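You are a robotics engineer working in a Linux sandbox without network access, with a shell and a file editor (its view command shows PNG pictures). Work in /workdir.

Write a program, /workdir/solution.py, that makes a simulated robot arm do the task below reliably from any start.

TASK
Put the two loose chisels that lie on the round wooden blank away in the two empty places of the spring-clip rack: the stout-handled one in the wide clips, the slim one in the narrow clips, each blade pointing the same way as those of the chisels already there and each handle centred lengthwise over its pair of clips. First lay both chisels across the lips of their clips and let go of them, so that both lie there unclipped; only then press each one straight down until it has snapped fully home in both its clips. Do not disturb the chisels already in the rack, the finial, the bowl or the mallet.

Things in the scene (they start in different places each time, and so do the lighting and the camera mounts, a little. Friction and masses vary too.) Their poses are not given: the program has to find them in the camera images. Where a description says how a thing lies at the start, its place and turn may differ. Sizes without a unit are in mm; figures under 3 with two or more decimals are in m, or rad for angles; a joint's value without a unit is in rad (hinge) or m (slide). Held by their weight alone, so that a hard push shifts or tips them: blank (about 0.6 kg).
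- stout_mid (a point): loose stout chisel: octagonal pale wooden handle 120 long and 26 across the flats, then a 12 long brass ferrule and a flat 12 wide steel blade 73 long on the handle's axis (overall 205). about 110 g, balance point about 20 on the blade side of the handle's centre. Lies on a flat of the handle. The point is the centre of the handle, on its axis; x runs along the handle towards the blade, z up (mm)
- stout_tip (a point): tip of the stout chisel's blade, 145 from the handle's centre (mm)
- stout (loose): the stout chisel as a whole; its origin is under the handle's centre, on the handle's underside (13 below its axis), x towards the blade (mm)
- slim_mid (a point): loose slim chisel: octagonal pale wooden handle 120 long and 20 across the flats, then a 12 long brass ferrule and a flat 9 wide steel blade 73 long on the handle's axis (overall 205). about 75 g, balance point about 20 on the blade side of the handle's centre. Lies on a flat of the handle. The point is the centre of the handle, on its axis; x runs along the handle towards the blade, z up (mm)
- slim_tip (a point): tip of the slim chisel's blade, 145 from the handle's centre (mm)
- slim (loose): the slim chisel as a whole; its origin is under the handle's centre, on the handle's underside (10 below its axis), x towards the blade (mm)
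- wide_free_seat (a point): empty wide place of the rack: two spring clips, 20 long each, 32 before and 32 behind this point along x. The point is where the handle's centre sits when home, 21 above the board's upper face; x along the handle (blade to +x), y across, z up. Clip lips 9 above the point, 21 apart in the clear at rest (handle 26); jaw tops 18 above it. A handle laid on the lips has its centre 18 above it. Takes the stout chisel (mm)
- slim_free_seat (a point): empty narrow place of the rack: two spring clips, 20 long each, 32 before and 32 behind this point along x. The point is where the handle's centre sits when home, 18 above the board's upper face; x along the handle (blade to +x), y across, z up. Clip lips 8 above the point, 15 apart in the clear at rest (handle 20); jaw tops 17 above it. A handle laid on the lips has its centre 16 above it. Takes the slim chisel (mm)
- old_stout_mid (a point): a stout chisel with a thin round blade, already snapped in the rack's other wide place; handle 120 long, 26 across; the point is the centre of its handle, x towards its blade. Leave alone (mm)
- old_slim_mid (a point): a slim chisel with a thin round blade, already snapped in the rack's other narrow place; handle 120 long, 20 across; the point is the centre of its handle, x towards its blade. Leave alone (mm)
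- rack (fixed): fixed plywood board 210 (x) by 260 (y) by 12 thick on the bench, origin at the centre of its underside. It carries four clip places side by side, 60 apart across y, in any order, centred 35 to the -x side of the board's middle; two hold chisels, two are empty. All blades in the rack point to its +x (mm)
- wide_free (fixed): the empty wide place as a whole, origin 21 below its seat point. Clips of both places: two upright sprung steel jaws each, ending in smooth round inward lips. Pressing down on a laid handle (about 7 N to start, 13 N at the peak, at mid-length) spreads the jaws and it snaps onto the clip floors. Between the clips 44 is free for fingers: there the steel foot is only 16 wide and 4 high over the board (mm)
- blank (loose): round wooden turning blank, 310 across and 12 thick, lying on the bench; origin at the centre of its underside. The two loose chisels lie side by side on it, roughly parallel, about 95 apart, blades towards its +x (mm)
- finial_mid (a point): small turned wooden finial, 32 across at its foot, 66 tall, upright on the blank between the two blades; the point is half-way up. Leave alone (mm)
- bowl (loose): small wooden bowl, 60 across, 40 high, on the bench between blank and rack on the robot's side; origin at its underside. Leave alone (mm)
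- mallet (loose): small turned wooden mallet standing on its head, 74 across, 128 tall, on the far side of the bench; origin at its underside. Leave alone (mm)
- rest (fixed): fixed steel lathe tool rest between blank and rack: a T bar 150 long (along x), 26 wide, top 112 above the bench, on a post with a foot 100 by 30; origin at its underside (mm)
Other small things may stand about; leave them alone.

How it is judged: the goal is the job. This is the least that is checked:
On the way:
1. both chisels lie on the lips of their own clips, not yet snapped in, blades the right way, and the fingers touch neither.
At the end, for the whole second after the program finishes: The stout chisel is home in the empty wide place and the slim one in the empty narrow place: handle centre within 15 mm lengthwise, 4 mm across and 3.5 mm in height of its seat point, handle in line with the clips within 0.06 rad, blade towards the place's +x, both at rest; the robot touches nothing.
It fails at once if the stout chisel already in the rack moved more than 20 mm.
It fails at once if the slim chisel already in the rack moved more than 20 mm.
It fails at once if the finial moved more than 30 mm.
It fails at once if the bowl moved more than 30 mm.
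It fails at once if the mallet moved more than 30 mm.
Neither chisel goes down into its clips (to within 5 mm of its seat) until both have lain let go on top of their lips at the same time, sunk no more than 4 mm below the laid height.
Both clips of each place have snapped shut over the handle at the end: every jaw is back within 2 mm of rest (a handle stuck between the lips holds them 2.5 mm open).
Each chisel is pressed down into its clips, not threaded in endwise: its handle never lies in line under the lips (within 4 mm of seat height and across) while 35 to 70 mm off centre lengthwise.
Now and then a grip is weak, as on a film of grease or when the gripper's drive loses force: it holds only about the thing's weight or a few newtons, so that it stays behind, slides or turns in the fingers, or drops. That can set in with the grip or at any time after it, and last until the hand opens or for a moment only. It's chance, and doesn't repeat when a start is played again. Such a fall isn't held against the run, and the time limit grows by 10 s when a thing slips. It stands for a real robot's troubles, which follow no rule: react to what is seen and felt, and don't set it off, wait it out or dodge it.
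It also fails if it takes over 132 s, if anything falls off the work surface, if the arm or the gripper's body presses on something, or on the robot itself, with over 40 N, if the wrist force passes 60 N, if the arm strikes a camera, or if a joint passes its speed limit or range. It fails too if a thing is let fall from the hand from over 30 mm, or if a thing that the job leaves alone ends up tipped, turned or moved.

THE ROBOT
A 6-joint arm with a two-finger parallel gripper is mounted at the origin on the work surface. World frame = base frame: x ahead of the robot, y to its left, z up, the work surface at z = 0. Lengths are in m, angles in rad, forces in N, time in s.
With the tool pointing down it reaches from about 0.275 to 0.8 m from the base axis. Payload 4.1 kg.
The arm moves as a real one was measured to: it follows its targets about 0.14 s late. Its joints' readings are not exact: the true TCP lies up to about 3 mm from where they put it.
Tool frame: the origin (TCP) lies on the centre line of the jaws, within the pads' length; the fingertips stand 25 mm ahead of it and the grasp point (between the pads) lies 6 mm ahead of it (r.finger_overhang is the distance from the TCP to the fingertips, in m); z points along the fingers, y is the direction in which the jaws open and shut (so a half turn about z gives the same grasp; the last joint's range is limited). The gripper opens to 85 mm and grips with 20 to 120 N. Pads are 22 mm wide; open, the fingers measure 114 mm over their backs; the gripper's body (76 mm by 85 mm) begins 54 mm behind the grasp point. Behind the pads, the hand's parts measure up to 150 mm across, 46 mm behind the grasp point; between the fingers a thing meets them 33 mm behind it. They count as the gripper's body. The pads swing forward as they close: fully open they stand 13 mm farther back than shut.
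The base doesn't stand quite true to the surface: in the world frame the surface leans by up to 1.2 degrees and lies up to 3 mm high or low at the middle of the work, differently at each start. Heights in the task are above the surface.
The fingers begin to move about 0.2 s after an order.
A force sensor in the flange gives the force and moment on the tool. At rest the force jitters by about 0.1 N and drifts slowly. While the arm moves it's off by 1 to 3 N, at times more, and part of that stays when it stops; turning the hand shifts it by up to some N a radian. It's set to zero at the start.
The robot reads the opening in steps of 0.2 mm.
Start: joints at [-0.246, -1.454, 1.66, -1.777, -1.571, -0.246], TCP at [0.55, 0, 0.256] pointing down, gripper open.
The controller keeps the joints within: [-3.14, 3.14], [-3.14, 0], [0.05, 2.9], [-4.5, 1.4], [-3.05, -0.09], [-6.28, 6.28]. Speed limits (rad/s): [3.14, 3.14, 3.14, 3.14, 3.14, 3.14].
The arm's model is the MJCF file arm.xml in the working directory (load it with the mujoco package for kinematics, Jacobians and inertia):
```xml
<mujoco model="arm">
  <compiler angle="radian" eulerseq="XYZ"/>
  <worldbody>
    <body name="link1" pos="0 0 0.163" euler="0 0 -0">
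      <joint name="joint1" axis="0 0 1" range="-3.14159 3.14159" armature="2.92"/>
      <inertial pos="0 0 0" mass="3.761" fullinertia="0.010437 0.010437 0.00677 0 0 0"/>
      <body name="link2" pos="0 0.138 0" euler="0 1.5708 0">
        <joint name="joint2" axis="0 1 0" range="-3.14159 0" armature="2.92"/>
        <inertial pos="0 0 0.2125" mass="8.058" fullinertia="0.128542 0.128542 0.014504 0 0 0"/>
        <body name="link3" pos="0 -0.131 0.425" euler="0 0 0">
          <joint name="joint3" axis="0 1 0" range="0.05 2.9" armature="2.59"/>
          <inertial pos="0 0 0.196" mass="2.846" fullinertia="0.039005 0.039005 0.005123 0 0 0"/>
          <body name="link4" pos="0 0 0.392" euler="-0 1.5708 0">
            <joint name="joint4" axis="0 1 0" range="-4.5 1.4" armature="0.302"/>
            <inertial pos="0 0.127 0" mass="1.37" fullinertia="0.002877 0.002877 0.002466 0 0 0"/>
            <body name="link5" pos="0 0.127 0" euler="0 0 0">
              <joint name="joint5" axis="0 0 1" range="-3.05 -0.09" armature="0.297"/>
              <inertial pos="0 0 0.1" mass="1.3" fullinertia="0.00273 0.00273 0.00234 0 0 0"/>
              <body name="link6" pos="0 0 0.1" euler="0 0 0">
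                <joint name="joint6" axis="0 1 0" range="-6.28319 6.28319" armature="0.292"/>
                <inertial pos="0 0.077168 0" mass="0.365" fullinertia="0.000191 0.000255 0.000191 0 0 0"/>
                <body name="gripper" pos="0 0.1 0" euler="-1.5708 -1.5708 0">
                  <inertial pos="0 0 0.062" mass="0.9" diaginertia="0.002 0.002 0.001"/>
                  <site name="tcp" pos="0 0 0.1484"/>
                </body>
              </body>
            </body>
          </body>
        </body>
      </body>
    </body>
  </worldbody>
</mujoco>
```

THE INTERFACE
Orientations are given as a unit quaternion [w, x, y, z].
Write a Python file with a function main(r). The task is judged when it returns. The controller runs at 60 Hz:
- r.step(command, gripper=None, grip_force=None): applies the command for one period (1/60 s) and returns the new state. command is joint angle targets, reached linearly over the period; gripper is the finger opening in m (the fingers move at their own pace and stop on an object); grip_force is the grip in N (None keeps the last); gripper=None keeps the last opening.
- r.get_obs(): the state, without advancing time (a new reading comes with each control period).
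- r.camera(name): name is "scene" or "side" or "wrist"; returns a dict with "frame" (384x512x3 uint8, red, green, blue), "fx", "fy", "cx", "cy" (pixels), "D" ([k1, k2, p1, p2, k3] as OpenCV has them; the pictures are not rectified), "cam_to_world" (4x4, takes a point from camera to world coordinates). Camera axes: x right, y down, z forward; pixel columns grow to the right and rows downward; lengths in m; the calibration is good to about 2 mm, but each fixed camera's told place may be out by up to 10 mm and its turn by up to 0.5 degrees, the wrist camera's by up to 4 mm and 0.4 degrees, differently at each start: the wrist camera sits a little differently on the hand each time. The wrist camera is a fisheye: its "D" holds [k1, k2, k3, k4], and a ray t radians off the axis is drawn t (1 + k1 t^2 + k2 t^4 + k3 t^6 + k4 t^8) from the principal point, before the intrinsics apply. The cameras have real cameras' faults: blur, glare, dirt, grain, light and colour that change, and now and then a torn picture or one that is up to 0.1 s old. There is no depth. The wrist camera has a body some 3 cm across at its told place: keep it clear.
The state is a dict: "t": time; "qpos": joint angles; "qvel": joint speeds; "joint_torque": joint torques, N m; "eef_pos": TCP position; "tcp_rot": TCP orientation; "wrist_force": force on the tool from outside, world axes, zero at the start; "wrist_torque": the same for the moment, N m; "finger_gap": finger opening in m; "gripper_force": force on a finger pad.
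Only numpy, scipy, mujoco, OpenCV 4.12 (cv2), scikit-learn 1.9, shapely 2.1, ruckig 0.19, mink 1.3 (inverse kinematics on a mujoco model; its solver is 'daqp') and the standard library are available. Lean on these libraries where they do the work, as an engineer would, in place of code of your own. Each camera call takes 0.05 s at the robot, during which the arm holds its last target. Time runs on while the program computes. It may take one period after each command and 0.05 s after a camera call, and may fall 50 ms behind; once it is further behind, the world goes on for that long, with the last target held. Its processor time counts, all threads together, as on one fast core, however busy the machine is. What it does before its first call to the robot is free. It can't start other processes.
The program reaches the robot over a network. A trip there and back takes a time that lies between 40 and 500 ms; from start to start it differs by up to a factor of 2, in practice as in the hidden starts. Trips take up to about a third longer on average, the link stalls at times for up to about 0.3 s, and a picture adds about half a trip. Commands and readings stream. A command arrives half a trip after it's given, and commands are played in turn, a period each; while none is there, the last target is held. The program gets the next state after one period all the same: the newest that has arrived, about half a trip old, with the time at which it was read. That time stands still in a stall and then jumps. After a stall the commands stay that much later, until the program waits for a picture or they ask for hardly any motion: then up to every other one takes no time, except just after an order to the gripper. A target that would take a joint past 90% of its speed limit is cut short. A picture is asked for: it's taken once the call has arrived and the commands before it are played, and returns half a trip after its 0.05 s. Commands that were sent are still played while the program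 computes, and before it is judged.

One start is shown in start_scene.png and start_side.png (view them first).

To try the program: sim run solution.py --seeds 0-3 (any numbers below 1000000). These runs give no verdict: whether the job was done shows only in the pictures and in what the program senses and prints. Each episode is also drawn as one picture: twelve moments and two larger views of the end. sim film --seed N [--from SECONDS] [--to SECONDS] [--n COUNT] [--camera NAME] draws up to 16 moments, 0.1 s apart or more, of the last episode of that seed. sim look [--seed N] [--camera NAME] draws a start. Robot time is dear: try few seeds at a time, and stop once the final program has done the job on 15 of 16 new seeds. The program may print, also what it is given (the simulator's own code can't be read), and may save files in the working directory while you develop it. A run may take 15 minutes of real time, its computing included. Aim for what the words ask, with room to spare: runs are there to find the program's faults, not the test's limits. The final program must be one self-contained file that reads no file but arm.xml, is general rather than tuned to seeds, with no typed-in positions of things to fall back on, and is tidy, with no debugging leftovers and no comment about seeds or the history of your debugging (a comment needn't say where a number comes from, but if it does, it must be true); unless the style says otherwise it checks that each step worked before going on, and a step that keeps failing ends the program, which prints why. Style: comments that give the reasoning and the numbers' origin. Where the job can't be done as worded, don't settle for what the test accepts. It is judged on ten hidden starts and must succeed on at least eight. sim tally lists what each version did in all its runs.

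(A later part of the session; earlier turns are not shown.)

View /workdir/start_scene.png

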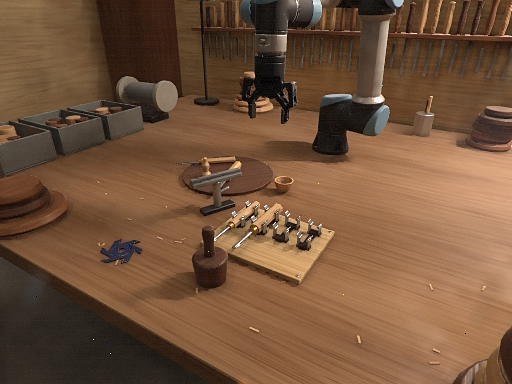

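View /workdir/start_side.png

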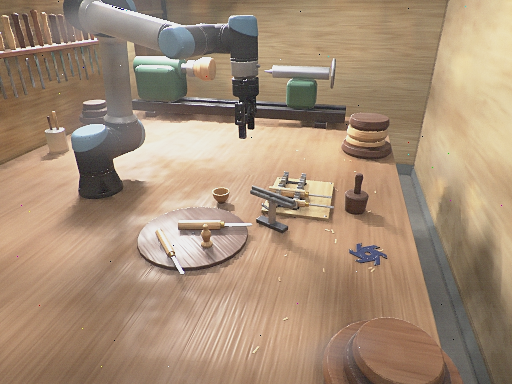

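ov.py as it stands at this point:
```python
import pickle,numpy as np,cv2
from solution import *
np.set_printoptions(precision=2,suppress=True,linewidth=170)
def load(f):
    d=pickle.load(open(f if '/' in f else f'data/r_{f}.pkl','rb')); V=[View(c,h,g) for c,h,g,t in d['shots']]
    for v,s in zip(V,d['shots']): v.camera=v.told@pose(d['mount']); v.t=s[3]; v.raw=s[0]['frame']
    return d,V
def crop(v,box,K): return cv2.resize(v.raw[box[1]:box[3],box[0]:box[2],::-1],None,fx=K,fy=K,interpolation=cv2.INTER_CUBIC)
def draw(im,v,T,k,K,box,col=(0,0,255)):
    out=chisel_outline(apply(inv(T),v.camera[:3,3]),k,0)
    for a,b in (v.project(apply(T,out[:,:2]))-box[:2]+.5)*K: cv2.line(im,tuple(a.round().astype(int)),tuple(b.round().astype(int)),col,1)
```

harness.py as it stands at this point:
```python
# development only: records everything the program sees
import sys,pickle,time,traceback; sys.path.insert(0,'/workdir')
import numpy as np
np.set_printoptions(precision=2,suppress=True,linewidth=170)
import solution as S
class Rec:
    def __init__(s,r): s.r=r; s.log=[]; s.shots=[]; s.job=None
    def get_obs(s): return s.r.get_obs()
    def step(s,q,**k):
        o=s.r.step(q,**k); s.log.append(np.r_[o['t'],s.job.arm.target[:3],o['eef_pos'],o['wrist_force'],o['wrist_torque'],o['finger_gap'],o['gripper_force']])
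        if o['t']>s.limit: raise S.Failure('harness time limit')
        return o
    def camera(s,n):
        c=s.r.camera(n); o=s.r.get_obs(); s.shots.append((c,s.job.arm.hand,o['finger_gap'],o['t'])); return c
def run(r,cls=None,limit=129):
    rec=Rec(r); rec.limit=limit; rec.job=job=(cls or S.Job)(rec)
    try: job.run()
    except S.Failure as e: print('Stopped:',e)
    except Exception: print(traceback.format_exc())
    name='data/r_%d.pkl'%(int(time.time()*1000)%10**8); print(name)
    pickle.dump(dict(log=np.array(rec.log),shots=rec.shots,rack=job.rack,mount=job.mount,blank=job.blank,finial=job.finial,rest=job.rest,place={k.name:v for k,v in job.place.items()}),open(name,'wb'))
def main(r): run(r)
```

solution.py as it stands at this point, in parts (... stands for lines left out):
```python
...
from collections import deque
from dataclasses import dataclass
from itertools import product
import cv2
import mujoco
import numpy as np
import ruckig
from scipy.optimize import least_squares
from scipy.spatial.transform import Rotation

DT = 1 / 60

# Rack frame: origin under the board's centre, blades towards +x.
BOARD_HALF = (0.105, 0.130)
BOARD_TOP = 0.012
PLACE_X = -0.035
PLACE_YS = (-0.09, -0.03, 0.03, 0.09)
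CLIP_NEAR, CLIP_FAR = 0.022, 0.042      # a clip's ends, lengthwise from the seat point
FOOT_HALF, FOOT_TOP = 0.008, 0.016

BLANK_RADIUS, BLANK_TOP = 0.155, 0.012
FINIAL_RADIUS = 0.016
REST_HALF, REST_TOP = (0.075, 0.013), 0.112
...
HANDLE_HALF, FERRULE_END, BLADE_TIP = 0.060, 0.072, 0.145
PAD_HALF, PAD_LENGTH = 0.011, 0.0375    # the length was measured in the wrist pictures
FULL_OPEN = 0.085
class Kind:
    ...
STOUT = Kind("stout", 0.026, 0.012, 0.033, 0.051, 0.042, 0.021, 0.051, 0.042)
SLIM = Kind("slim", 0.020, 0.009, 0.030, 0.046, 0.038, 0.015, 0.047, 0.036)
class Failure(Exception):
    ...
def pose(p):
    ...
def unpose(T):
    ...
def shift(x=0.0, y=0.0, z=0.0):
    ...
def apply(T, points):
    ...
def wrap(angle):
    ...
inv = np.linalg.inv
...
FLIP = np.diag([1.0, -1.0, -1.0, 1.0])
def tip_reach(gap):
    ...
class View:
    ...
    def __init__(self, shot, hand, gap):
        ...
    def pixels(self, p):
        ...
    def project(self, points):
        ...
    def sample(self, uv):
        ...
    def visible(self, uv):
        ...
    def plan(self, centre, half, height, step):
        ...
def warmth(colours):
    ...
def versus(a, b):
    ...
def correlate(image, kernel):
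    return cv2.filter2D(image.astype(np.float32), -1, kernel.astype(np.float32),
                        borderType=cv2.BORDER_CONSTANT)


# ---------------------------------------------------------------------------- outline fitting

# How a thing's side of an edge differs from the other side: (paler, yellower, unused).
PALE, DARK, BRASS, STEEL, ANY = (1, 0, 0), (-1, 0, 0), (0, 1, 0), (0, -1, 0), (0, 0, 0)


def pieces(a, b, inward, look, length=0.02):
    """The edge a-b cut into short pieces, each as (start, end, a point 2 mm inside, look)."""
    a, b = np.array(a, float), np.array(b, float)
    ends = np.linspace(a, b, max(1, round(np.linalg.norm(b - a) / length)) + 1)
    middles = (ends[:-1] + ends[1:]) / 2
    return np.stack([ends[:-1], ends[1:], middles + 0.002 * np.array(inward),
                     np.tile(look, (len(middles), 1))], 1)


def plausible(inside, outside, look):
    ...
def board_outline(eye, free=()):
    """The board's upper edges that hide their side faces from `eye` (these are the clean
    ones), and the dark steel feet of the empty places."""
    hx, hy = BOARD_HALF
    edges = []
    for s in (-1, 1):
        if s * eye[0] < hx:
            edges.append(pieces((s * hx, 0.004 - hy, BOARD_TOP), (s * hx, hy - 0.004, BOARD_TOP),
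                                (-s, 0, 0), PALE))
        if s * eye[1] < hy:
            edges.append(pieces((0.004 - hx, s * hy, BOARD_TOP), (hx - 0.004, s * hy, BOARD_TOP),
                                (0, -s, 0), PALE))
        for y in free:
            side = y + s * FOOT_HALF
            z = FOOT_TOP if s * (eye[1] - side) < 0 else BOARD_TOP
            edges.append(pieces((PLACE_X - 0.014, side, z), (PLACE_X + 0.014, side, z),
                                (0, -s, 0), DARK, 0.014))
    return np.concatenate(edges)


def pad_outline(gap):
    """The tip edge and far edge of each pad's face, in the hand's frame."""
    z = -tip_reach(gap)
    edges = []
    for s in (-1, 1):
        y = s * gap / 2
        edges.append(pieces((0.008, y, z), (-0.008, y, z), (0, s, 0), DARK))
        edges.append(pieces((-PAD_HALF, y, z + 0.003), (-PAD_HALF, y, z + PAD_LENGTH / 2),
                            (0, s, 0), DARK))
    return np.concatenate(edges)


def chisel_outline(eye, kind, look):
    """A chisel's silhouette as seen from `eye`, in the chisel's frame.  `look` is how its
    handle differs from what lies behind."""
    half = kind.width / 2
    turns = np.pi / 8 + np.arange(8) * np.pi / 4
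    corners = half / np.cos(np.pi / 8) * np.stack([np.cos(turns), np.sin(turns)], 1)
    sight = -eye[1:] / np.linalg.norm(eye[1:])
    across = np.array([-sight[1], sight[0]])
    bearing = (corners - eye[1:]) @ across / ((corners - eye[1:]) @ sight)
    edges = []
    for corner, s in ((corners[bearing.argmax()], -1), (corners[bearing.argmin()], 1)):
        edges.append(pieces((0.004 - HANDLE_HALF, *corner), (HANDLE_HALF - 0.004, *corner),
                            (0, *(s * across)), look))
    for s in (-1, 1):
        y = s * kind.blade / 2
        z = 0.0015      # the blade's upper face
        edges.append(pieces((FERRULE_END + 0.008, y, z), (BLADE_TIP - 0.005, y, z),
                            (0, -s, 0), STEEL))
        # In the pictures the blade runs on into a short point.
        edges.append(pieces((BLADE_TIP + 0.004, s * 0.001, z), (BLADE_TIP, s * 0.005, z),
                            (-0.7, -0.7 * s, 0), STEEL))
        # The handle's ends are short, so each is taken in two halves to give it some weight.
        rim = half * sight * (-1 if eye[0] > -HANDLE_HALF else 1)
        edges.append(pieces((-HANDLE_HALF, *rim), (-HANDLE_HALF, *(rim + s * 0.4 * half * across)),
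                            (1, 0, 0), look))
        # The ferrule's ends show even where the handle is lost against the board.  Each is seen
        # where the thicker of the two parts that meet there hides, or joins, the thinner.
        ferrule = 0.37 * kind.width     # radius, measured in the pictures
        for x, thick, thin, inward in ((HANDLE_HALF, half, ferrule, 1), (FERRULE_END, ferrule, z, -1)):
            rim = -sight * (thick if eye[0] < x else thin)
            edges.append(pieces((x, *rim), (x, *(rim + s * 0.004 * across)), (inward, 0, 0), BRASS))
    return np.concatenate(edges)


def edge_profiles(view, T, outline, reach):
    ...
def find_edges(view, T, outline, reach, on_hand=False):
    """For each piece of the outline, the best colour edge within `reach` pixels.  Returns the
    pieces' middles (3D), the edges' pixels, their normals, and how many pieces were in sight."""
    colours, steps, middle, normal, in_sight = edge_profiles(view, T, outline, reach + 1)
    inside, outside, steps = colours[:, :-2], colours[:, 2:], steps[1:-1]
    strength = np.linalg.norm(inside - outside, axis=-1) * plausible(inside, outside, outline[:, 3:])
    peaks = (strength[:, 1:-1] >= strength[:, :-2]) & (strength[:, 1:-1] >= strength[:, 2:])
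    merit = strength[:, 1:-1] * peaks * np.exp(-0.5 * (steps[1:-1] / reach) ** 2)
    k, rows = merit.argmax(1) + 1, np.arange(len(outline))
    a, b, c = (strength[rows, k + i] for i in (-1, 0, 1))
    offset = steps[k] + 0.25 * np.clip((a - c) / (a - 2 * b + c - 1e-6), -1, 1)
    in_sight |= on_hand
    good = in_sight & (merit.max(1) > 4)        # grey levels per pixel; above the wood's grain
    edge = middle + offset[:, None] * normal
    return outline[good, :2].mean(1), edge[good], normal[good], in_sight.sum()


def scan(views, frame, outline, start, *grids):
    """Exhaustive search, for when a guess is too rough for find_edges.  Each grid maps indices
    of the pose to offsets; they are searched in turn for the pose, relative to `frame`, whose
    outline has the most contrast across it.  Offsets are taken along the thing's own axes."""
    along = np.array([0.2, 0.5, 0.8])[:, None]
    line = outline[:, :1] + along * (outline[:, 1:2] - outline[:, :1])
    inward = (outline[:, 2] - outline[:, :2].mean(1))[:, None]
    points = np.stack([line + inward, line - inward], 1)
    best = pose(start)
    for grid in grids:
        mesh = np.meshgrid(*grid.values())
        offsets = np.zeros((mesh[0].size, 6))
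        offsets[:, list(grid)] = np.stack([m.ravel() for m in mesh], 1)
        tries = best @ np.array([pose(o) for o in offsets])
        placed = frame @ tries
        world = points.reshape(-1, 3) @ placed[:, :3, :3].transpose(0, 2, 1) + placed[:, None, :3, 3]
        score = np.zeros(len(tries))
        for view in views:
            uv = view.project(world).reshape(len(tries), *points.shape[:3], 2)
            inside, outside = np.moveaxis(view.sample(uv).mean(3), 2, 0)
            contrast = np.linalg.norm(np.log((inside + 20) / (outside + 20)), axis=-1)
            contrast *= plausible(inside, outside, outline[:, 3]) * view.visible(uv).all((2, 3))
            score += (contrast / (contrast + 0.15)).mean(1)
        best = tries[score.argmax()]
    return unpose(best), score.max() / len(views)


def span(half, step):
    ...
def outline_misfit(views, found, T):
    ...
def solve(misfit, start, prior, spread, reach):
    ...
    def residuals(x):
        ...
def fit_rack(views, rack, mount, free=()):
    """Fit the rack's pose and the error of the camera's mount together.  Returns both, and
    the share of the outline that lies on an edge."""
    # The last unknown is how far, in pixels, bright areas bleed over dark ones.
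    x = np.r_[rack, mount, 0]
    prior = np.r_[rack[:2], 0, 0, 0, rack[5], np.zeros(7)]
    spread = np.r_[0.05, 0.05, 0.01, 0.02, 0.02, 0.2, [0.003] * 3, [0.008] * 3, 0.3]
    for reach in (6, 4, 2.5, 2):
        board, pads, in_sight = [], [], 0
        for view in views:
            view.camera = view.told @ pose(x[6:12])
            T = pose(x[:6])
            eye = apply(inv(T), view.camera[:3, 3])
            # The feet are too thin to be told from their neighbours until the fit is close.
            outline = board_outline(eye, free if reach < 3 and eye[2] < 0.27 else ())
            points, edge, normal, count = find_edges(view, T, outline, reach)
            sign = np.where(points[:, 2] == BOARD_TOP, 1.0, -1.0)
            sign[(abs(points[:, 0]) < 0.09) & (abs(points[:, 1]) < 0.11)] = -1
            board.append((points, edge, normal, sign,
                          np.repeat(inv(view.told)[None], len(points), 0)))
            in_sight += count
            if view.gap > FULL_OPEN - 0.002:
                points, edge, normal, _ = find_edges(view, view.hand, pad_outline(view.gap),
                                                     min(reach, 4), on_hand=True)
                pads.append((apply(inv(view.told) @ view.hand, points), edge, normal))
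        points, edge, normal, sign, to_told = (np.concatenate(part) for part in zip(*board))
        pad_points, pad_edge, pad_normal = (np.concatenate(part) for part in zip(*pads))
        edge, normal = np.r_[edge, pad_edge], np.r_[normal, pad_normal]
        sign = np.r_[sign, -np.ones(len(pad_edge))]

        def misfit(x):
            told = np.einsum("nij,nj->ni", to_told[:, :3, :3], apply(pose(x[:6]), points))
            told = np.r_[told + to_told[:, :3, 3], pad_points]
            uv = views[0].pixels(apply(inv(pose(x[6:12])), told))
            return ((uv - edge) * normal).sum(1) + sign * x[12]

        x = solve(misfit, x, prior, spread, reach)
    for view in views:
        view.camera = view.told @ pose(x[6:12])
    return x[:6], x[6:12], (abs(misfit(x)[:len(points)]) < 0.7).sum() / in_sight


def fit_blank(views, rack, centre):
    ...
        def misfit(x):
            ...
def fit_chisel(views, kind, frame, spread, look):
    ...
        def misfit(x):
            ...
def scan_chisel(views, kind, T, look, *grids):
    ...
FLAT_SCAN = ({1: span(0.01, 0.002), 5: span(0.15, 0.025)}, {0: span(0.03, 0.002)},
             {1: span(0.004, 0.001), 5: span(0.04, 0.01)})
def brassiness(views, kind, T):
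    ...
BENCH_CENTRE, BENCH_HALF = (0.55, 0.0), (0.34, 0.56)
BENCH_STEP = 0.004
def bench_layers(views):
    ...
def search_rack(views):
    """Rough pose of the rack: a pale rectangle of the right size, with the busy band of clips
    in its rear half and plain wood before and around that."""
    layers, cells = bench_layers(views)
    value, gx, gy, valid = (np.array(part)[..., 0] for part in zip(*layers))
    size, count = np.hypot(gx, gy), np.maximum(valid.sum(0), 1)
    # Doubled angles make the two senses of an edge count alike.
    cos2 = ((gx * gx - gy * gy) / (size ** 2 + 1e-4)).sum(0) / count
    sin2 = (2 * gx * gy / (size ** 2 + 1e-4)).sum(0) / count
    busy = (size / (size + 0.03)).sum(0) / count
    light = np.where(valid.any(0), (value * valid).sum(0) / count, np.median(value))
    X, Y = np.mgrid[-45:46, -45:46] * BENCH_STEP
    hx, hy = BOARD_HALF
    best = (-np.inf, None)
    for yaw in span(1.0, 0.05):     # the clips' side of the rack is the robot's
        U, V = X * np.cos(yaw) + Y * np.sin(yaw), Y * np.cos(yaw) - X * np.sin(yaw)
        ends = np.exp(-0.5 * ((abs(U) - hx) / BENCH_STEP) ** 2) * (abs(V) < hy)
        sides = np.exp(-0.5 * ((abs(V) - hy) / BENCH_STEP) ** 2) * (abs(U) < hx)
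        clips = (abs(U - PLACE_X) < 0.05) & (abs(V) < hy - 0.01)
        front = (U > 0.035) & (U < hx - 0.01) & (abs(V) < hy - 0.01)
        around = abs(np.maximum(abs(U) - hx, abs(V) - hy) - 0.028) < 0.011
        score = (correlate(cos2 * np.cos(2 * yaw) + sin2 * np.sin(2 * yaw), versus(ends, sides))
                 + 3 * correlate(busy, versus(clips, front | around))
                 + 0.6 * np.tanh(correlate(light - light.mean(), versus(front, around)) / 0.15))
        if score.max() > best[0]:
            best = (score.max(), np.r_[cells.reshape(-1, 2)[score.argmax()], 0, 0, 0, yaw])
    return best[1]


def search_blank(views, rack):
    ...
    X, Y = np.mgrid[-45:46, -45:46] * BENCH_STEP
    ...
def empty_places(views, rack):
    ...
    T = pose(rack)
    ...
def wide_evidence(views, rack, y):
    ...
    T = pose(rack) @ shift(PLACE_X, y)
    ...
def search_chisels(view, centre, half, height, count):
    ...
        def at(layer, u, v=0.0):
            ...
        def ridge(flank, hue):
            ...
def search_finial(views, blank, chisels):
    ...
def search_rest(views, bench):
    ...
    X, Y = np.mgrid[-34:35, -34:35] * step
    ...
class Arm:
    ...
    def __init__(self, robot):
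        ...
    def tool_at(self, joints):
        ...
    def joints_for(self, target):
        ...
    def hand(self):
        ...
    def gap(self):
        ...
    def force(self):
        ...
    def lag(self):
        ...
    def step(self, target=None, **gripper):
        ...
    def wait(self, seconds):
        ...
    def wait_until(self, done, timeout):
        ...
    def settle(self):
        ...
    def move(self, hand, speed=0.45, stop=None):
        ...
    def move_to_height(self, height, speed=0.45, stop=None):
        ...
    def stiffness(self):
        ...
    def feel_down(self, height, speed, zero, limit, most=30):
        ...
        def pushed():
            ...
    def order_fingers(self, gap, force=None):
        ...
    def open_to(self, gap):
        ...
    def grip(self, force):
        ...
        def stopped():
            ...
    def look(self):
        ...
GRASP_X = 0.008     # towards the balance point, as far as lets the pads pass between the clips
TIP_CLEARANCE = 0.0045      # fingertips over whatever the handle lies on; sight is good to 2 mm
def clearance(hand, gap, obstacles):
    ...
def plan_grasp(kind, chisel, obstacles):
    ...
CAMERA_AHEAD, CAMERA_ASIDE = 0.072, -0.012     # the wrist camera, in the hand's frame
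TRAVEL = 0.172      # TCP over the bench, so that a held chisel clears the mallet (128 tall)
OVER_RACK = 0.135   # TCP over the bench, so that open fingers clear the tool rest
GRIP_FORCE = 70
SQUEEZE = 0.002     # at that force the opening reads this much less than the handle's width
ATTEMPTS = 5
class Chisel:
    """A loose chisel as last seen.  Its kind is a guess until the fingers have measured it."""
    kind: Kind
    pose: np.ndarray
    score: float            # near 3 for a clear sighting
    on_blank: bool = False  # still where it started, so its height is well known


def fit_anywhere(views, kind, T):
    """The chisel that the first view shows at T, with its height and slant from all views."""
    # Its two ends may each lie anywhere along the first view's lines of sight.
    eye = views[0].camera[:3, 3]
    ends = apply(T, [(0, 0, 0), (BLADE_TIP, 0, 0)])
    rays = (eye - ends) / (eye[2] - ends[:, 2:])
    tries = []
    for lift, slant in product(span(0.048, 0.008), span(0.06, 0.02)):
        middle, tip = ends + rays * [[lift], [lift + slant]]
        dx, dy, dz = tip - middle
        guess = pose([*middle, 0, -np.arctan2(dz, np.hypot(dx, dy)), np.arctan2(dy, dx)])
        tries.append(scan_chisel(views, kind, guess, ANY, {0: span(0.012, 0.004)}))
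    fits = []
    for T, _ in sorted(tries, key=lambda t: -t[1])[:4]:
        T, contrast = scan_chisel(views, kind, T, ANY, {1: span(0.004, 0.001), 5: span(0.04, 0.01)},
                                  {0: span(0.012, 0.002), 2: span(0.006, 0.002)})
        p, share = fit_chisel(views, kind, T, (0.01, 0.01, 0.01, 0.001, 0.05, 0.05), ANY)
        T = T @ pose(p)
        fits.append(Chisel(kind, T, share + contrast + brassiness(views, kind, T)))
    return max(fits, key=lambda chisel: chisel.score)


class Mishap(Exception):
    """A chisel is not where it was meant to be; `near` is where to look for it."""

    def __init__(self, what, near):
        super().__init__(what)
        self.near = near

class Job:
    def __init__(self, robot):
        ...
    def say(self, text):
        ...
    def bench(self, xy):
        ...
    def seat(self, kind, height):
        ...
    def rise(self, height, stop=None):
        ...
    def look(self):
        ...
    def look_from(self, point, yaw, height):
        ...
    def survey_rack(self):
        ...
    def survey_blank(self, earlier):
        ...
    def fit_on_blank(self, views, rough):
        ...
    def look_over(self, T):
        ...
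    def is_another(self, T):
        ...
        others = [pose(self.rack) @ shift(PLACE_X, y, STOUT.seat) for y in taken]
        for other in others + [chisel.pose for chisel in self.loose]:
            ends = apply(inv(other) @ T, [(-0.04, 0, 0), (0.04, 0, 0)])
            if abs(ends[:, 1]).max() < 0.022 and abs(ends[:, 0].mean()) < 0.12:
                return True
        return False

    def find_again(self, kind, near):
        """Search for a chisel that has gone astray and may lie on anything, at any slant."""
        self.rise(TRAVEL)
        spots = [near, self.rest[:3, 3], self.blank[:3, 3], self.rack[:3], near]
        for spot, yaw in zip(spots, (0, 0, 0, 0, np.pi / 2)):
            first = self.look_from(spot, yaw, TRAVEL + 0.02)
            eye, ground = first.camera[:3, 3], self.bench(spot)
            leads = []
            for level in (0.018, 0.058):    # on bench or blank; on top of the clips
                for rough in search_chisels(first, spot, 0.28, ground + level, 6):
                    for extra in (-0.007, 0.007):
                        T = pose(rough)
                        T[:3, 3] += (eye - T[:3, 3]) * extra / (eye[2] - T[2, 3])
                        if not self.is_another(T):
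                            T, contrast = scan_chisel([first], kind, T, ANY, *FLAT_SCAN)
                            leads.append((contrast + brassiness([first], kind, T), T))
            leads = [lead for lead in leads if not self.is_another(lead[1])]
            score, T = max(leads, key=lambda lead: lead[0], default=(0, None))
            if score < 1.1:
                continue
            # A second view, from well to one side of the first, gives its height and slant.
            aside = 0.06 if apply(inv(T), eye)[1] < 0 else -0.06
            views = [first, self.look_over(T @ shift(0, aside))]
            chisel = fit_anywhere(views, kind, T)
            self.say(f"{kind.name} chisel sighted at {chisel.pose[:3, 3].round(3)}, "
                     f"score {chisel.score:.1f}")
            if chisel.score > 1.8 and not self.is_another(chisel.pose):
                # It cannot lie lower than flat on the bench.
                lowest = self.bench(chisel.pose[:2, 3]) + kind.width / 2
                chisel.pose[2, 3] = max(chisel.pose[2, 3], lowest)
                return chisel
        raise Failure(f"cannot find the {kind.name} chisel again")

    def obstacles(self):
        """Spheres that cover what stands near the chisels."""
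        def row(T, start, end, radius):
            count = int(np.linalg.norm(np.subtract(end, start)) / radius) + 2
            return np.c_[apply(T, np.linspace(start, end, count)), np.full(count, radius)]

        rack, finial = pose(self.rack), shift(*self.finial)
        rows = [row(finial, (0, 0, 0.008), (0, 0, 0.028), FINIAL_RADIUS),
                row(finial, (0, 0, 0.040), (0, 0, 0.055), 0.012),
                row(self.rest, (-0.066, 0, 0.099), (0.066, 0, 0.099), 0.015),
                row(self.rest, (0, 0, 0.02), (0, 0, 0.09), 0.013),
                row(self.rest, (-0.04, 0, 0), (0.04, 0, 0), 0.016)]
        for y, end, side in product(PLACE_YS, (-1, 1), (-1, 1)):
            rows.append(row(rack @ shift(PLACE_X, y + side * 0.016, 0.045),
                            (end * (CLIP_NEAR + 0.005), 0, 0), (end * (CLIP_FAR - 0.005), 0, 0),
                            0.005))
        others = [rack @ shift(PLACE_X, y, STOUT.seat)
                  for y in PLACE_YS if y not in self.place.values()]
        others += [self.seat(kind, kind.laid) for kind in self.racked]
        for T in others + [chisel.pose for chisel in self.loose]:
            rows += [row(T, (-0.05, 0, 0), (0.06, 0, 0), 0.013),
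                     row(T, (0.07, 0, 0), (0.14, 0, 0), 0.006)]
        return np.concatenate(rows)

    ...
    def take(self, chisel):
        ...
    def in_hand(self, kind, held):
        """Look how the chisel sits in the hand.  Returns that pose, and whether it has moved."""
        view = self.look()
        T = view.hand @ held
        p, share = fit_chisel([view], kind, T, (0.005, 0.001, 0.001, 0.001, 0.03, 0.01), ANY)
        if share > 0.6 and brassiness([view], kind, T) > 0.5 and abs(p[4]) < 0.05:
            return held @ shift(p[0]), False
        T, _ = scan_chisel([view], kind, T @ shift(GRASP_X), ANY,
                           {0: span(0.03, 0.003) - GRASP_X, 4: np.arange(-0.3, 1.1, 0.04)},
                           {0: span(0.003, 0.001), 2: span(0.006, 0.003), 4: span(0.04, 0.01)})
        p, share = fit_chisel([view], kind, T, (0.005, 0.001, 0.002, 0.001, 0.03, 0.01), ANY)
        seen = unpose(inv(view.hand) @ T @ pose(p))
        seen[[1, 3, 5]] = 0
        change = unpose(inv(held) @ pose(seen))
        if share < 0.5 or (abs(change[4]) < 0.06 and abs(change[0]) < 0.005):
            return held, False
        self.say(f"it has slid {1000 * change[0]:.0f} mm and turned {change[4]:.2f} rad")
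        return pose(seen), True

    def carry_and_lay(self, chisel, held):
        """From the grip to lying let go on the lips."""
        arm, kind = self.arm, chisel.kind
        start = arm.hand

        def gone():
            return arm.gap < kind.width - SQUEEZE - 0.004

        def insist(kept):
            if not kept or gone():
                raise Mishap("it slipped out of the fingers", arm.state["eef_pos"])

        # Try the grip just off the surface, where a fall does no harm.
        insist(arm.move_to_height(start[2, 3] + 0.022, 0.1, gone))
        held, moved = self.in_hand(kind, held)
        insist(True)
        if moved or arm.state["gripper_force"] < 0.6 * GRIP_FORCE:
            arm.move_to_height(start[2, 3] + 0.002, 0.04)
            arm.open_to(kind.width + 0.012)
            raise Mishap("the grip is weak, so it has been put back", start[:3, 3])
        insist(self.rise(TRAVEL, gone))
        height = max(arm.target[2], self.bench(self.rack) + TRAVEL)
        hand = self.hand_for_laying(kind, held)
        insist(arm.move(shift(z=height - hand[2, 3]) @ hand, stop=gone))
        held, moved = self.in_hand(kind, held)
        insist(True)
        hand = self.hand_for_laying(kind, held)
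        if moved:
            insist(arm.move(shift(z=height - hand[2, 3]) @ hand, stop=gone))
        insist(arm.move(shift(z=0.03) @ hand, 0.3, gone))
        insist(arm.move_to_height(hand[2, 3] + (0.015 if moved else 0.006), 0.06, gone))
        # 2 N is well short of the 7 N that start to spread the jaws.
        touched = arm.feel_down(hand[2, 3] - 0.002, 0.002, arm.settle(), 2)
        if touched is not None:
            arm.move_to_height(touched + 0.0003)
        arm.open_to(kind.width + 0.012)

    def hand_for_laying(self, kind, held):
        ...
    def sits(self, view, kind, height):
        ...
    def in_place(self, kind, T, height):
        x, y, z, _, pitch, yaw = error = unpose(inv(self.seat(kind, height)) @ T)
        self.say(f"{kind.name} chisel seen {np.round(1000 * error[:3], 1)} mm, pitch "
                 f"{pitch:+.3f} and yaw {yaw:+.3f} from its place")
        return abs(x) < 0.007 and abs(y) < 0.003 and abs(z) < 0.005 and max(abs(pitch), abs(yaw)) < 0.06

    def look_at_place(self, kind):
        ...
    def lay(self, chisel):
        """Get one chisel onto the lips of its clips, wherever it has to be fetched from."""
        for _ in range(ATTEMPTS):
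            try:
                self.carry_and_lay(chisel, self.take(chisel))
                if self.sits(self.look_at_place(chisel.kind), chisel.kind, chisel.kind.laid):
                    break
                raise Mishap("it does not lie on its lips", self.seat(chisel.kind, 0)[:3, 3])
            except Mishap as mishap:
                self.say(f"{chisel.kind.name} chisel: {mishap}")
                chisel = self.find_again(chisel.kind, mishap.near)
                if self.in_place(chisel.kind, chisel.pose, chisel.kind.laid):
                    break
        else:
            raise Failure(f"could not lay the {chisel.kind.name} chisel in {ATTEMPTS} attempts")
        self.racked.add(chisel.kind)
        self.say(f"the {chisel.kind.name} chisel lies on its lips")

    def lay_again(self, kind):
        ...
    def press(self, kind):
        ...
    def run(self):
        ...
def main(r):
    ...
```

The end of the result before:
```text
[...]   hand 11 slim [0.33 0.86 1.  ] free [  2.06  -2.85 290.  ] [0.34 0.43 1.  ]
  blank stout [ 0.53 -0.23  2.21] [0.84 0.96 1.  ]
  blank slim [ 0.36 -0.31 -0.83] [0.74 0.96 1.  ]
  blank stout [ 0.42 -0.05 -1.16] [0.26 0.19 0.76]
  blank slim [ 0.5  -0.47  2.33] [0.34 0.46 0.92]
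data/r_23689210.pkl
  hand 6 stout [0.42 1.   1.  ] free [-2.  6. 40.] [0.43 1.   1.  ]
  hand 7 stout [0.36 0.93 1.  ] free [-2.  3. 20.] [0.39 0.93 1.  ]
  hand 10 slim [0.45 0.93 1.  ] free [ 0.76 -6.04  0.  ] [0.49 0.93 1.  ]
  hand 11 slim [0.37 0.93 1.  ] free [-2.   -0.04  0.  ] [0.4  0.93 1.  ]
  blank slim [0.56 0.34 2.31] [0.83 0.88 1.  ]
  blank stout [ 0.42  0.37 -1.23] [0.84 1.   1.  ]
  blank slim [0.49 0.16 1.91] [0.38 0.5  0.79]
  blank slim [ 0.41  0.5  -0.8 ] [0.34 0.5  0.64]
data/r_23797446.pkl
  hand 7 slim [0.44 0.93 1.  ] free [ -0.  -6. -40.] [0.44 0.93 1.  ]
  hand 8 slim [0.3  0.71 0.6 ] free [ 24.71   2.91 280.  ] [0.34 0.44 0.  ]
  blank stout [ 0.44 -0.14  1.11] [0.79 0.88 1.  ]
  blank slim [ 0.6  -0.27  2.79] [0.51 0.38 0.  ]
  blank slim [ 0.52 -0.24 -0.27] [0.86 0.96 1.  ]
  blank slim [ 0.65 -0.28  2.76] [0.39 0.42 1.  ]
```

```bash
cd /workdir; python - <<'E'
s=open('part1.py').read()
s=s.replace('''(paler, yellower, unused).
PALE, DARK, BRASS, STEEL, ANY = (1, 0, 0), (-1, 0, 0), (0, 1, 0), (0, -1, 0), (0, 0, 0)''','''(paler, yellower).
PALE, DARK, BRASS, STEEL, ANY = (1, 0), (-1, 0), (0, 1), (0, -1), (0, 0)''')
s=s.replace('''def pieces(a, b, inward, look, length=0.02):
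    """The edge a-b cut into short pieces, each as (start, end, a point 2 mm inside, look)."""''','''def pieces(a, b, inward, look, length=0.02, weight=1):
    """The edge a-b cut into short pieces.  Each is four triples: start, end, a point 2 mm
    inside, and look with weight.  A negative weight means that there should be no edge."""''')
s=s.replace("np.tile(look, (len(middles), 1))","np.tile([*look, weight], (len(middles), 1))")
s=s.replace('''                            (-0.7, -0.7 * s, 0), STEEL))
''','''                            (-0.7, -0.7 * s, 0), STEEL, weight=1.5))
        edges.append(pieces((BLADE_TIP + 0.007, y, z), (BLADE_TIP + 0.025, y, z),
                            (0, -s, 0), STEEL, weight=-1.5))
''')
s=s.replace("(inward, 0, 0), BRASS))","(inward, 0, 0), BRASS,\n                                weight=1.5))")
s=s.replace("            score += (contrast / (contrast + 0.15)).mean(1)","            score += contrast / (contrast + 0.15) @ weight / weight.clip(0).sum()")
s=s.replace("    best = pose(start)\n","    best, weight = pose(start), outline[:, 3, 2]\n")
s=s.replace('''    colours, steps, middle, normal, in_sight = edge_profiles(view, T, outline, reach + 1)''','''    outline = outline[outline[:, 3, 2] > 0]
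    colours, steps, middle, normal, in_sight = edge_profiles(view, T, outline, reach + 1)''')
open('part1.py','w').write(s)
s=open('part3.py').read()
a=s.index('        view = self.look()\n        T = view.hand @ held'); b=s.index('    def carry_and_lay')
s=s[:a]+'''        view = self.look()
        seen, moved = fit_in_hand(view, kind, held)
        if moved:
            change = unpose(inv(held) @ seen)
            self.say(f"it has slid {1000 * change[0]:.0f} mm and turned {change[4]:.2f} rad")
        return seen, moved

'''+s[b:]
s=s.replace('''class Mishap(''','''def fit_in_hand(view, kind, held):
    """A held chisel's pose in the hand, and whether that differs from `held`.  Between the
    pads it can only slide lengthwise, which moves its ferrule in the picture, and turn about
    the grip, which moves its tip."""
    grip = apply(inv(held), (0, 0, 0.007 - tip_reach(kind.width)))[0]

    def best(slides, turns):
        tries = []
        for turn in turns:
            T = view.hand @ held @ pose([grip, 0, 0, 0, turn, 0]) @ shift(-grip)
            tries.append(scan_chisel([view], kind, T, ANY, {0: slides, 5: span(0.012, 0.012)}))
        T, contrast = max(tries, key=lambda t: t[1])
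        seen = unpose(inv(view.hand) @ T)
        seen[[1, 3, 5]] = 0
        return pose(seen), contrast

    kept, contrast = best(span(0.003, 0.0005), span(0.05, 0.025))
    turned, better = best(span(0.03, 0.002), np.arange(-0.4, 1.0, 0.04))
    if better > contrast + 0.03 and brassiness([view], kind, view.hand @ turned) > 0.4:
        return turned, True
    return held @ shift((inv(held) @ kept)[0, 3]), False


class Mishap(''')
open('part3.py','w').write(s)
E
cat part1.py part2.py part3.py > solution.py
cat > t10.py <<'E'
from ov import *
import glob,time,sys,solution
for f in sorted(glob.glob('data/r_*')):
    d,V=load(f); print(f)
    for i,v in enumerate(V):
        if .015<v.gap<.03:
            k=STOUT if v.gap>.0215 else SLIM
            H=shift(-GRASP_X,0,k.width/2-TIP_CLEARANCE-tip_reach(k.width)); out=''
            for sl,tu in ((0,0),(0,-.1),(0,-.2),(0,-.35),(0,.15),(.007,0),(-.015,0)):
                t=time.time(); s,m=fit_in_hand(v,k,H@pose([GRASP_X,0,0,0,tu,0])@shift(sl-GRASP_X)); e=unpose(inv(H)@s)
                out+=f' | {"M" if m else "-"} {e[0]*1000:5.1f} {e[4]:5.2f}'
            print(i,k.name[:3],out,round(time.time()-t,2))
E
python t10.py
```

```text
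data/r_22588772.pkl
6 sli  | -  -1.0 -0.00 | -  -0.9 -0.10 | M  -0.0 -0.00 | M  -0.0  0.01 | -   3.1  0.15 | -   4.0 -0.00 | M  -1.0 -0.00 0.11
7 sli  | -  -1.0 -0.00 | -  -0.4 -0.10 | M  -2.0  0.04 | M  -2.0  0.05 | -  -2.4  0.15 | M  -1.0 -0.00 | M  -1.0 -0.00 0.11
10 sto  | -  -0.5 -0.00 | M   0.0  0.02 | M   0.0 -0.00 | M   0.0  0.01 | -  -0.9  0.15 | M  -1.0 -0.00 | M  -1.0 -0.00 0.11
11 sto  | -  -1.5 -0.00 | -  -1.4 -0.10 | M  -2.0 -0.00 | M  -2.0  0.01 | M  -2.0 -0.01 | M  -1.0 -0.00 | M  -1.0 -0.00 0.11
data/r_22596326.pkl
6 sto  | -   0.5 -0.00 | -  -0.4 -0.10 | M   0.0 -0.00 | M   0.0 -0.03 | M  -0.0 -0.01 | M   1.0 -0.00 | M   1.0 -0.00 0.11
7 sto  | -   0.0 -0.00 | -   0.0 -0.10 | M   0.0 -0.00 | M   0.0 -0.03 | M  -0.0 -0.01 | M   1.0 -0.00 | M   1.0 -0.00 0.11
10 sli  | -  -0.0 -0.00 | -   0.1 -0.10 | M  -0.0 -0.00 | M  -0.0  0.01 | M   0.0 -0.01 | M  -1.0 -0.00 | M  -1.0 -0.00 0.12
11 sli  | -   0.5 -0.00 | -   0.1 -0.10 | M   0.0 -0.04 | M  -0.0 -0.03 | M   0.0 -0.01 | M   1.0 -0.00 | M   1.0 -0.00 0.11
data/r_23292673.pkl
6 sto  | M   0.6 -0.40 | M   0.6 -0.38 | M   0.6 -0.40 | -   1.0 -0.35 | M  -5.6 -0.25 | M   1.6 -0.40 | M   1.6 -0.40 0.11
7 sto  | M   0.6 -0.40 | M  -1.3 -0.38 | M   0.6 -0.40 | -  -0.4 -0.35 | M  16.3  1.03 | M  -0.3 -0.40 | M  -0.3 -0.40 0.12
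10 sli  | -  -1.0 -0.00 | -  -1.4 -0.10 | M  -2.0 -0.00 | M  -0.0  0.01 | M  -2.0 -0.01 | M  -1.0 -0.00 | M  -1.0 -0.00 0.13
11 sli  | -  -1.0 -0.00 | -  -0.4 -0.10 | M  -0.0 -0.00 | M  -2.0  0.01 | M  -2.0  0.03 | M  -1.0 -0.00 | M  -1.0 -0.00 0.13
data/r_23387035.pkl
6 sto  | -   0.0 -0.00 | -  -0.4 -0.10 | M   0.0 -0.00 | M   0.0  0.01 | M  -0.0 -0.01 | M  -1.0 -0.00 | M  -1.0 -0.00 0.13
7 sto  | -  -1.5 -0.00 | -  -1.4 -0.10 | M  -2.0 -0.04 | M  -2.0 -0.03 | M  -2.0 -0.01 | M  -1.0 -0.04 | M  -1.0 -0.04 0.12
10 sli  | -  -1.5 -0.00 | -  -1.4 -0.10 | M  -2.0 -0.00 | M  -2.0 -0.03 | M  -2.0 -0.01 | M   3.0  0.04 | M   3.0  0.04 0.12
11 sli  | -  -2.0 -0.00 | -  -1.9 -0.10 | M  -2.0 -0.04 | M  -2.0 -0.03 | M  -2.0 -0.05 | M  -3.0 -0.00 | M  -3.0 -0.00 0.12
data/r_23689210.pkl
6 sto  | -  -2.0 -0.00 | -  -1.9 -0.10 | M  -2.0 -0.00 | M  -2.0 -0.03 | M  -2.0 -0.01 | M  -1.0 -0.00 | M  -1.0 -0.00 0.12
7 sto  | -  -2.0 -0.00 | -  -1.4 -0.10 | M  -2.0 -0.00 | M  -2.0  0.01 | M  -2.0 -0.01 | M  -3.0 -0.00 | M  -3.0 -0.00 0.12
10 sli  | -  -1.0 -0.00 | M   0.0  0.02 | M   0.0  0.04 | M  -0.0  0.05 | -   0.6  0.15 | M  -1.0  0.04 | M  -1.0 -0.00 0.12
11 sli  | -  -2.0 -0.00 | -  -1.9 -0.10 | M  -2.0 -0.00 | M  -2.0  0.01 | M  -2.0 -0.01 | M  -3.0 -0.00 | M  -3.0  0.04 0.12
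data/r_23797446.pkl
7 sli  | -   0.0 -0.00 | -   0.1 -0.10 | M  -0.0 -0.00 | M  -0.0  0.01 | M   0.0 -0.01 | M   1.0 -0.00 | M   1.0 -0.00 0.12
8 sli  | -   0.5 -0.00 | -   0.1 -0.10 | -   2.6 -0.20 | -   3.3 -0.35 | -  -0.9  0.15 | -   6.0 -0.00 | M   1.0 -0.00 0.12
```

```bash
cd /workdir; python - <<'E'
s=open('part1.py').read()
s=s.replace("BOARD_TOP = 0.012\n","BOARD_TOP = 0.012\nBOARD_EDGE = 0.0105     # where its edges appear; measured by touching the clip floors\n")
a=s.index("    hx, hy = BOARD_HALF\n    edges = []"); b=s.index("        for y in free:")
s=s[:a]+'''    (hx, hy), z = BOARD_HALF, BOARD_EDGE
    edges = []
    for s in (-1, 1):
        if s * eye[0] < hx:
            edges.append(pieces((s * hx, 0.004 - hy, z), (s * hx, hy - 0.004, z), (-s, 0, 0), PALE))
        if s * eye[1] < hy:
            edges.append(pieces((0.004 - hx, s * hy, z), (hx - 0.004, s * hy, z), (0, -s, 0), PALE))
    for s, y in product((-1, 1), free):
        side = y + s * FOOT_HALF
        z = FOOT_TOP if s * (eye[1] - side) < 0 else BOARD_TOP
        edges.append(pieces((PLACE_X - 0.014, side, z), (PLACE_X + 0.014, side, z),
                            (0, -s, 0), DARK, 0.014))
'''+s[s.index("    return np.concatenate(edges)",b):]
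s=s.replace('''            sign = np.where(points[:, 2] == BOARD_TOP, 1.0, -1.0)
            sign[(abs(points[:, 0]) < 0.09) & (abs(points[:, 1]) < 0.11)] = -1
''','''            sign = np.where(points[:, 2] < BOARD_TOP, 1, -1)    # pale board, or dark foot
''')
open('part1.py','w').write(s)
s=open('part3.py').read()
a=s.index('    def find_again('); b=s.index('    def obstacles(')
s=s[:a]+'''    def best_lead(self, view, kind, spot, likely):
        """The likeliest sighting of a stray chisel in one picture, or None."""
        eye, roughs = view.camera[:3, 3], []
        for level in (0.018, 0.058):    # on bench or blank; on top of the clips
            for rough in search_chisels(view, spot, 0.28, self.bench(spot) + level, 6):
                for extra in (-0.007, 0.007):
                    T = pose(rough)
                    T[:3, 3] += (eye - T[:3, 3]) * extra / (eye[2] - T[2, 3])
                    roughs.append(T)
        scans = [scan_chisel([view], kind, T, ANY, *FLAT_SCAN)
                 for T in roughs + likely if not self.is_another(T)]
        leads = [settle_on([view], kind, T, contrast)
                 for T, contrast in sorted(scans, key=lambda s: -s[1])[:8]]
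        return max((lead for lead in leads if not self.is_another(lead.pose)),
                   key=lambda lead: lead.score, default=None)

    def find_again(self, kind, near, before=None):
        """Search for a chisel that has gone astray and may lie on anything, at any slant.
        `before` is its last sighting, in case it has stayed there."""
        likely = [self.seat(kind, kind.laid), self.seat(kind, kind.seat)]
        likely += [before.pose] if before else []
        self.rise(TRAVEL)
        spots = [(near, self.arm.target[5]), (self.rack[:3], self.rack[5]), (self.rest[:3, 3], 0),
                 (self.blank[:3, 3], 0), (near, np.pi / 2), (near, -np.pi / 2)]
        for spot, yaw in spots:
            first = self.look_from(spot, yaw, TRAVEL)
            if before and before.on_blank:
                chisel = self.fit_on_blank([first], before.pose)
                if chisel.score > max(2.3, before.score - 0.25):
                    chisel.kind = kind
                    return chisel
            lead = self.best_lead(first, kind, spot, likely)
            if lead is None or lead.score < 1.6:
                continue
            # A second view, from well to one side of the first, gives its height and slant.
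            aside = 0.06 if apply(inv(lead.pose), first.camera[:3, 3])[1] < 0 else -0.06
            chisel = fit_anywhere([first, self.look_over(lead.pose @ shift(0, aside))], kind, lead.pose)
            self.say(f"{kind.name} chisel sighted at {chisel.pose[:3, 3].round(3)}, "
                     f"score {chisel.score:.1f}")
            if chisel.score > 1.85 and not self.is_another(chisel.pose):
                # It cannot lie lower than flat on the bench.
                lowest = self.bench(chisel.pose[:2, 3]) + kind.width / 2
                chisel.pose[2, 3] = max(chisel.pose[2, 3], lowest)
                return chisel
        raise Failure(f"cannot find the {kind.name} chisel again")

'''+s[b:]
s=s.replace('''        p, share = fit_chisel(views, kind, T, (0.01, 0.01, 0.01, 0.001, 0.05, 0.05), ANY)
        T = T @ pose(p)
        fits.append(Chisel(kind, T, share + contrast + brassiness(views, kind, T)))
''','''        fits.append(settle_on(views, kind, T, contrast))
''')
s=s.replace('''def fit_anywhere(''','''def settle_on(views, kind, T, contrast):
    """Fit a chisel of unknown height and slant where a scan has found it, and score it."""
    p, share = fit_chisel(views, kind, T, (0.01, 0.01, 0.01, 0.001, 0.05, 0.05), ANY)
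    T = T @ pose(p)
    return Chisel(kind, T, share + contrast + brassiness(views, kind, T))


def fit_anywhere(''')
s=s.replace("self.find_again(chisel.kind, mishap.near)","self.find_again(chisel.kind, mishap.near, chisel)")
s=s.replace('''        self.say(f"{kind.name} chisel seen {np.round(1000 * error[:3], 1)} mm, pitch "
                 f"{pitch:+.3f} and yaw {yaw:+.3f} from its place")
''','''        if np.hypot(x, y) < 0.05:
            self.say(f"{kind.name} chisel seen {np.round(1000 * error[:3], 1)} mm, pitch "
                     f"{pitch:+.3f} and yaw {yaw:+.3f} from its place")
''')
open('part3.py','w').write(s)
E
cat part1.py part2.py part3.py > solution.py
cat >> ov.py <<'E'
def job(d):
    j=Job.__new__(Job); j.rack,j.mount,j.blank,j.finial,j.rest=d['rack'],d['mount'],d['blank'],d['finial'],d.get('rest')
    j.place={STOUT:d['place']['stout'],SLIM:d['place']['slim']}; j.loose=[]; j.racked=set(); j.say=print; return j
E
python -c "
from ov import *; import time
d,V=load('23797446'); j=job(d)
for i in (9,10,12):
  for lk in ([],[j.seat(SLIM,SLIM.laid)]):
    t=time.time(); l=j.best_lead(V[i],SLIM,j.rack[:3],lk); print(i,l.score,unpose(inv(j.seat(SLIM,SLIM.laid))@l.pose)*1000,time.time()-t)
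l=j.best_lead(V[10],SLIM,j.rack[:3],lk);t=time.time();l=fit_anywhere([V[10],V[9]],SLIM,l.pose);print(l.score,unpose(inv(j.seat(SLIM,SLIM.laid))@l.pose)*1000,time.time()-t)
"
cat > dev_drop.py <<'E'
# development only: opens the fingers once per chisel in mid-carry, to exercise the recovery
import sys; sys.path.insert(0,'/workdir')
from harness import *
class J(S.Job):
    dropped=None
    def carry_and_lay(s,chisel,held):
        a=s.arm; s.dropped=s.dropped or set()
        if chisel.kind not in s.dropped and not s.dropped:
            s.dropped.add(chisel.kind); s.rise(S.TRAVEL)
            h=s.hand_for_laying(chisel.kind,held); g=S.unpose(h); g[2]=a.target[2]
            u=(s.rack[0]*1000)%1*.8+.15; t0=a.target.copy(); g[5]=t0[5]+S.wrap(g[5]-t0[5])
            a.move(S.pose(t0+u*(g-t0))); a.open_to(.04); a.order_fingers(0.)
            s.say(f'DROP at u={u:.2f} {a.target}')
            raise S.Mishap('dropped on purpose',a.target[:3])
        super().carry_and_lay(chisel,held)
    def press(s,kind): raise S.Failure('dev end: both laid')
def main(r): run(r,J)
E
sim run dev_drop.py --seeds 200-203
```

```text
9 2.2449757253024876 [  3.99 -86.12 -28.11 -12.35  23.96 -14.38] 0.738591194152832
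9 2.311852824466614 [-16.45   0.59   0.05   0.    21.71   0.18] 0.725515604019165
10 2.163306839082301 [-11.67 -94.07 -46.24 -12.35 -44.13 -27.62] 0.715120792388916
10 2.163306839082301 [-11.67 -94.07 -46.24 -12.35 -44.13 -27.62] 0.7314119338989258
12 1.8033110652636626 [-12.94 -93.12 -21.28 -12.3    1.58 -54.18] 0.7156715393066406
12 1.8033110652636626 [-12.94 -93.12 -21.28 -12.3    1.58 -54.18] 0.7109436988830566
1.964260235726256 [ -12.64  -90.68  -44.08  -14.38 -164.34   30.65] 0.20520305633544922
seed 200: ran (31.17 s, 3.0 s of it while the program computed)
  peaks (forces smoothed over 0.04 s; joint_speed as a share of its limit): {'wrist_N': 5.23, 'joint_speed': 0.64}
  printed:
      7.7 s  rack at [0.53 0.21], outline 95% matched; wide place +0.03, narrow -0.03 (margin 0.85)
     10.9 s  blank at [ 0.45 -0.26], rim 77% matched; chisels' scores 2.8 and 2.4
     19.2 s  holding the slim chisel (17 mm of room)
     23.2 s  DROP at u=0.94 [ 0.49  0.16  0.17  0.   -0.02  0.01]
     23.2 s  slim chisel: dropped on purpose
     29.5 s  slim chisel sighted at [0.49 0.17 0.01], score 2.1
     29.5 s  slim chisel seen [  2.9 -19.4 -32.2] mm, pitch -0.002 and yaw +0.008 from its place
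    Stopped: no room for the fingers round the slim chisel
    data/r_23982656.pkl
seed 201: ran (56.08 s, 7.09 s of it while the program computed)
  peaks (forces smoothed over 0.04 s; joint_speed as a share of its limit): {'wrist_N': 5.75, 'joint_speed': 0.69}
  printed:
      7.2 s  rack at [0.53 0.12], outline 98% matched; wide place +0.09, narrow -0.03 (margin 1.00)
     10.1 s  blank at [ 0.51 -0.27], rim 88% matched; chisels' scores 2.8 and 2.5
     16.7 s  holding the stout chisel (45 mm of room)
     19.4 s  DROP at u=0.73 [ 0.49  0.06  0.16  0.01 -0.01 -0.01]
     19.4 s  stout chisel: dropped on purpose
     23.8 s  stout chisel sighted at [ 0.51 -0.21  0.01], score 2.5
     30.0 s  stout chisel sighted at [ 0.56  0.05 -0.01], score 1.3
     35.7 s  stout chisel sighted at [ 0.75 -0.13  0.07], score 1.7
     40.8 s  stout chisel sighted at [ 0.54 -0.07  0.07], score 1.8
     46.3 s  stout chisel sighted at [0.6  0.04 0.03], score 1.6
     54.5 s  stout chisel sighted at [ 0.51 -0.21  0.01], score 2.5
    Stopped: cannot find the stout chisel again
    data/r_24014592.pkl
seed 202: ran (71.81 s, 2.68 s of it while the program computed)
  peaks (forces smoothed over 0.04 s; joint_speed as a share of its limit): {'wrist_N': 9.64, 'joint_speed': 0.6}
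  printed:
      7.5 s  rack at [0.49 0.26], outline 87% matched; wide place -0.09, narrow +0.03 (margin 1.16)
     10.8 s  blank at [ 0.48 -0.3 ], rim 86% matched; chisels' scores 2.8 and 2.7
     17.9 s  holding the slim chisel (40 mm of room)
     20.8 s  DROP at u=0.65 [0.46 0.06 0.17 0.01 0.   0.2 ]
     20.8 s  slim chisel: dropped on purpose
     24.8 s  slim chisel sighted at [0.45 0.08 0.01], score 2.2
     36.7 s  holding the slim chisel (11 mm of room)
     47.7 s  slim chisel seen [ 1.7  0.2 -2.2] mm, pitch +0.016 and yaw +0.001 from its place
     47.7 s  the slim chisel lies on its lips
     55.8 s  holding the stout chisel (73 mm of room)
     68.8 s  stout chisel seen [0.6 0.2 0.2] mm, pitch -0.014 and yaw -0.001 from its place
     68.8 s  the stout chisel lies on its lips
     70.2 s  stout chisel seen [-0.1 -0.2 -0. ] mm, pitch +0.004 and yaw +0.000 from its place
     70.2 s  slim chisel seen [ 2.   0.1 -0.5] mm, pitch +0.005 and yaw -0.007 from its place
    Stopped: dev end: both laid
    data/r_24034372.pkl
seed 203: ran (68.24 s, 2.64 s of it while the program computed)
  peaks (forces smoothed over 0.04 s; joint_speed as a share of its limit): {'wrist_N': 6.52, 'joint_speed': 0.52}
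  printed:
      7.3 s  rack at [0.67 0.16], outline 96% matched; wide place +0.09, narrow -0.09 (margin 1.17)
     10.5 s  blank at [ 0.51 -0.32], rim 89% matched; chisels' scores 2.7 and 2.7
     17.3 s  holding the slim chisel (27 mm of room)
     19.7 s  DROP at u=0.65 [ 0.59 -0.05  0.17 -0.01 -0.01 -0.05]
     19.7 s  slim chisel: dropped on purpose
     23.6 s  slim chisel sighted at [ 0.58 -0.09  0.01], score 2.2
     32.6 s  holding the slim chisel (10 mm of room)
     43.9 s  slim chisel seen [-0.2  0.2  0. ] mm, pitch +0.025 and yaw +0.002 from its place
     43.9 s  the slim chisel lies on its lips
     51.9 s  holding the stout chisel (49 mm of room)
     65.1 s  stout chisel seen [ 1.1  0.  -0. ] mm, pitch +0.014 and yaw -0.001 from its place
     65.1 s  the stout chisel lies on its lips
     66.6 s  stout chisel seen [ 1.1  0.5 -0.2] mm, pitch +0.019 and yaw +0.008 from its place
     66.6 s  slim chisel seen [ 0.5 -0.3 -3.5] mm, pitch +0.010 and yaw -0.003 from its place
    Stopped: dev end: both laid
    data/r_24031898.pkl
seed 200 drawn, picture: /workdir/pics/film_17_200.png
seed 201 drawn, picture: /workdir/pics/film_17_201.png
seed 202 drawn, picture: /workdir/pics/film_17_202.png
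seed 203 drawn, picture: /workdir/pics/film_17_203.png
4 run
```

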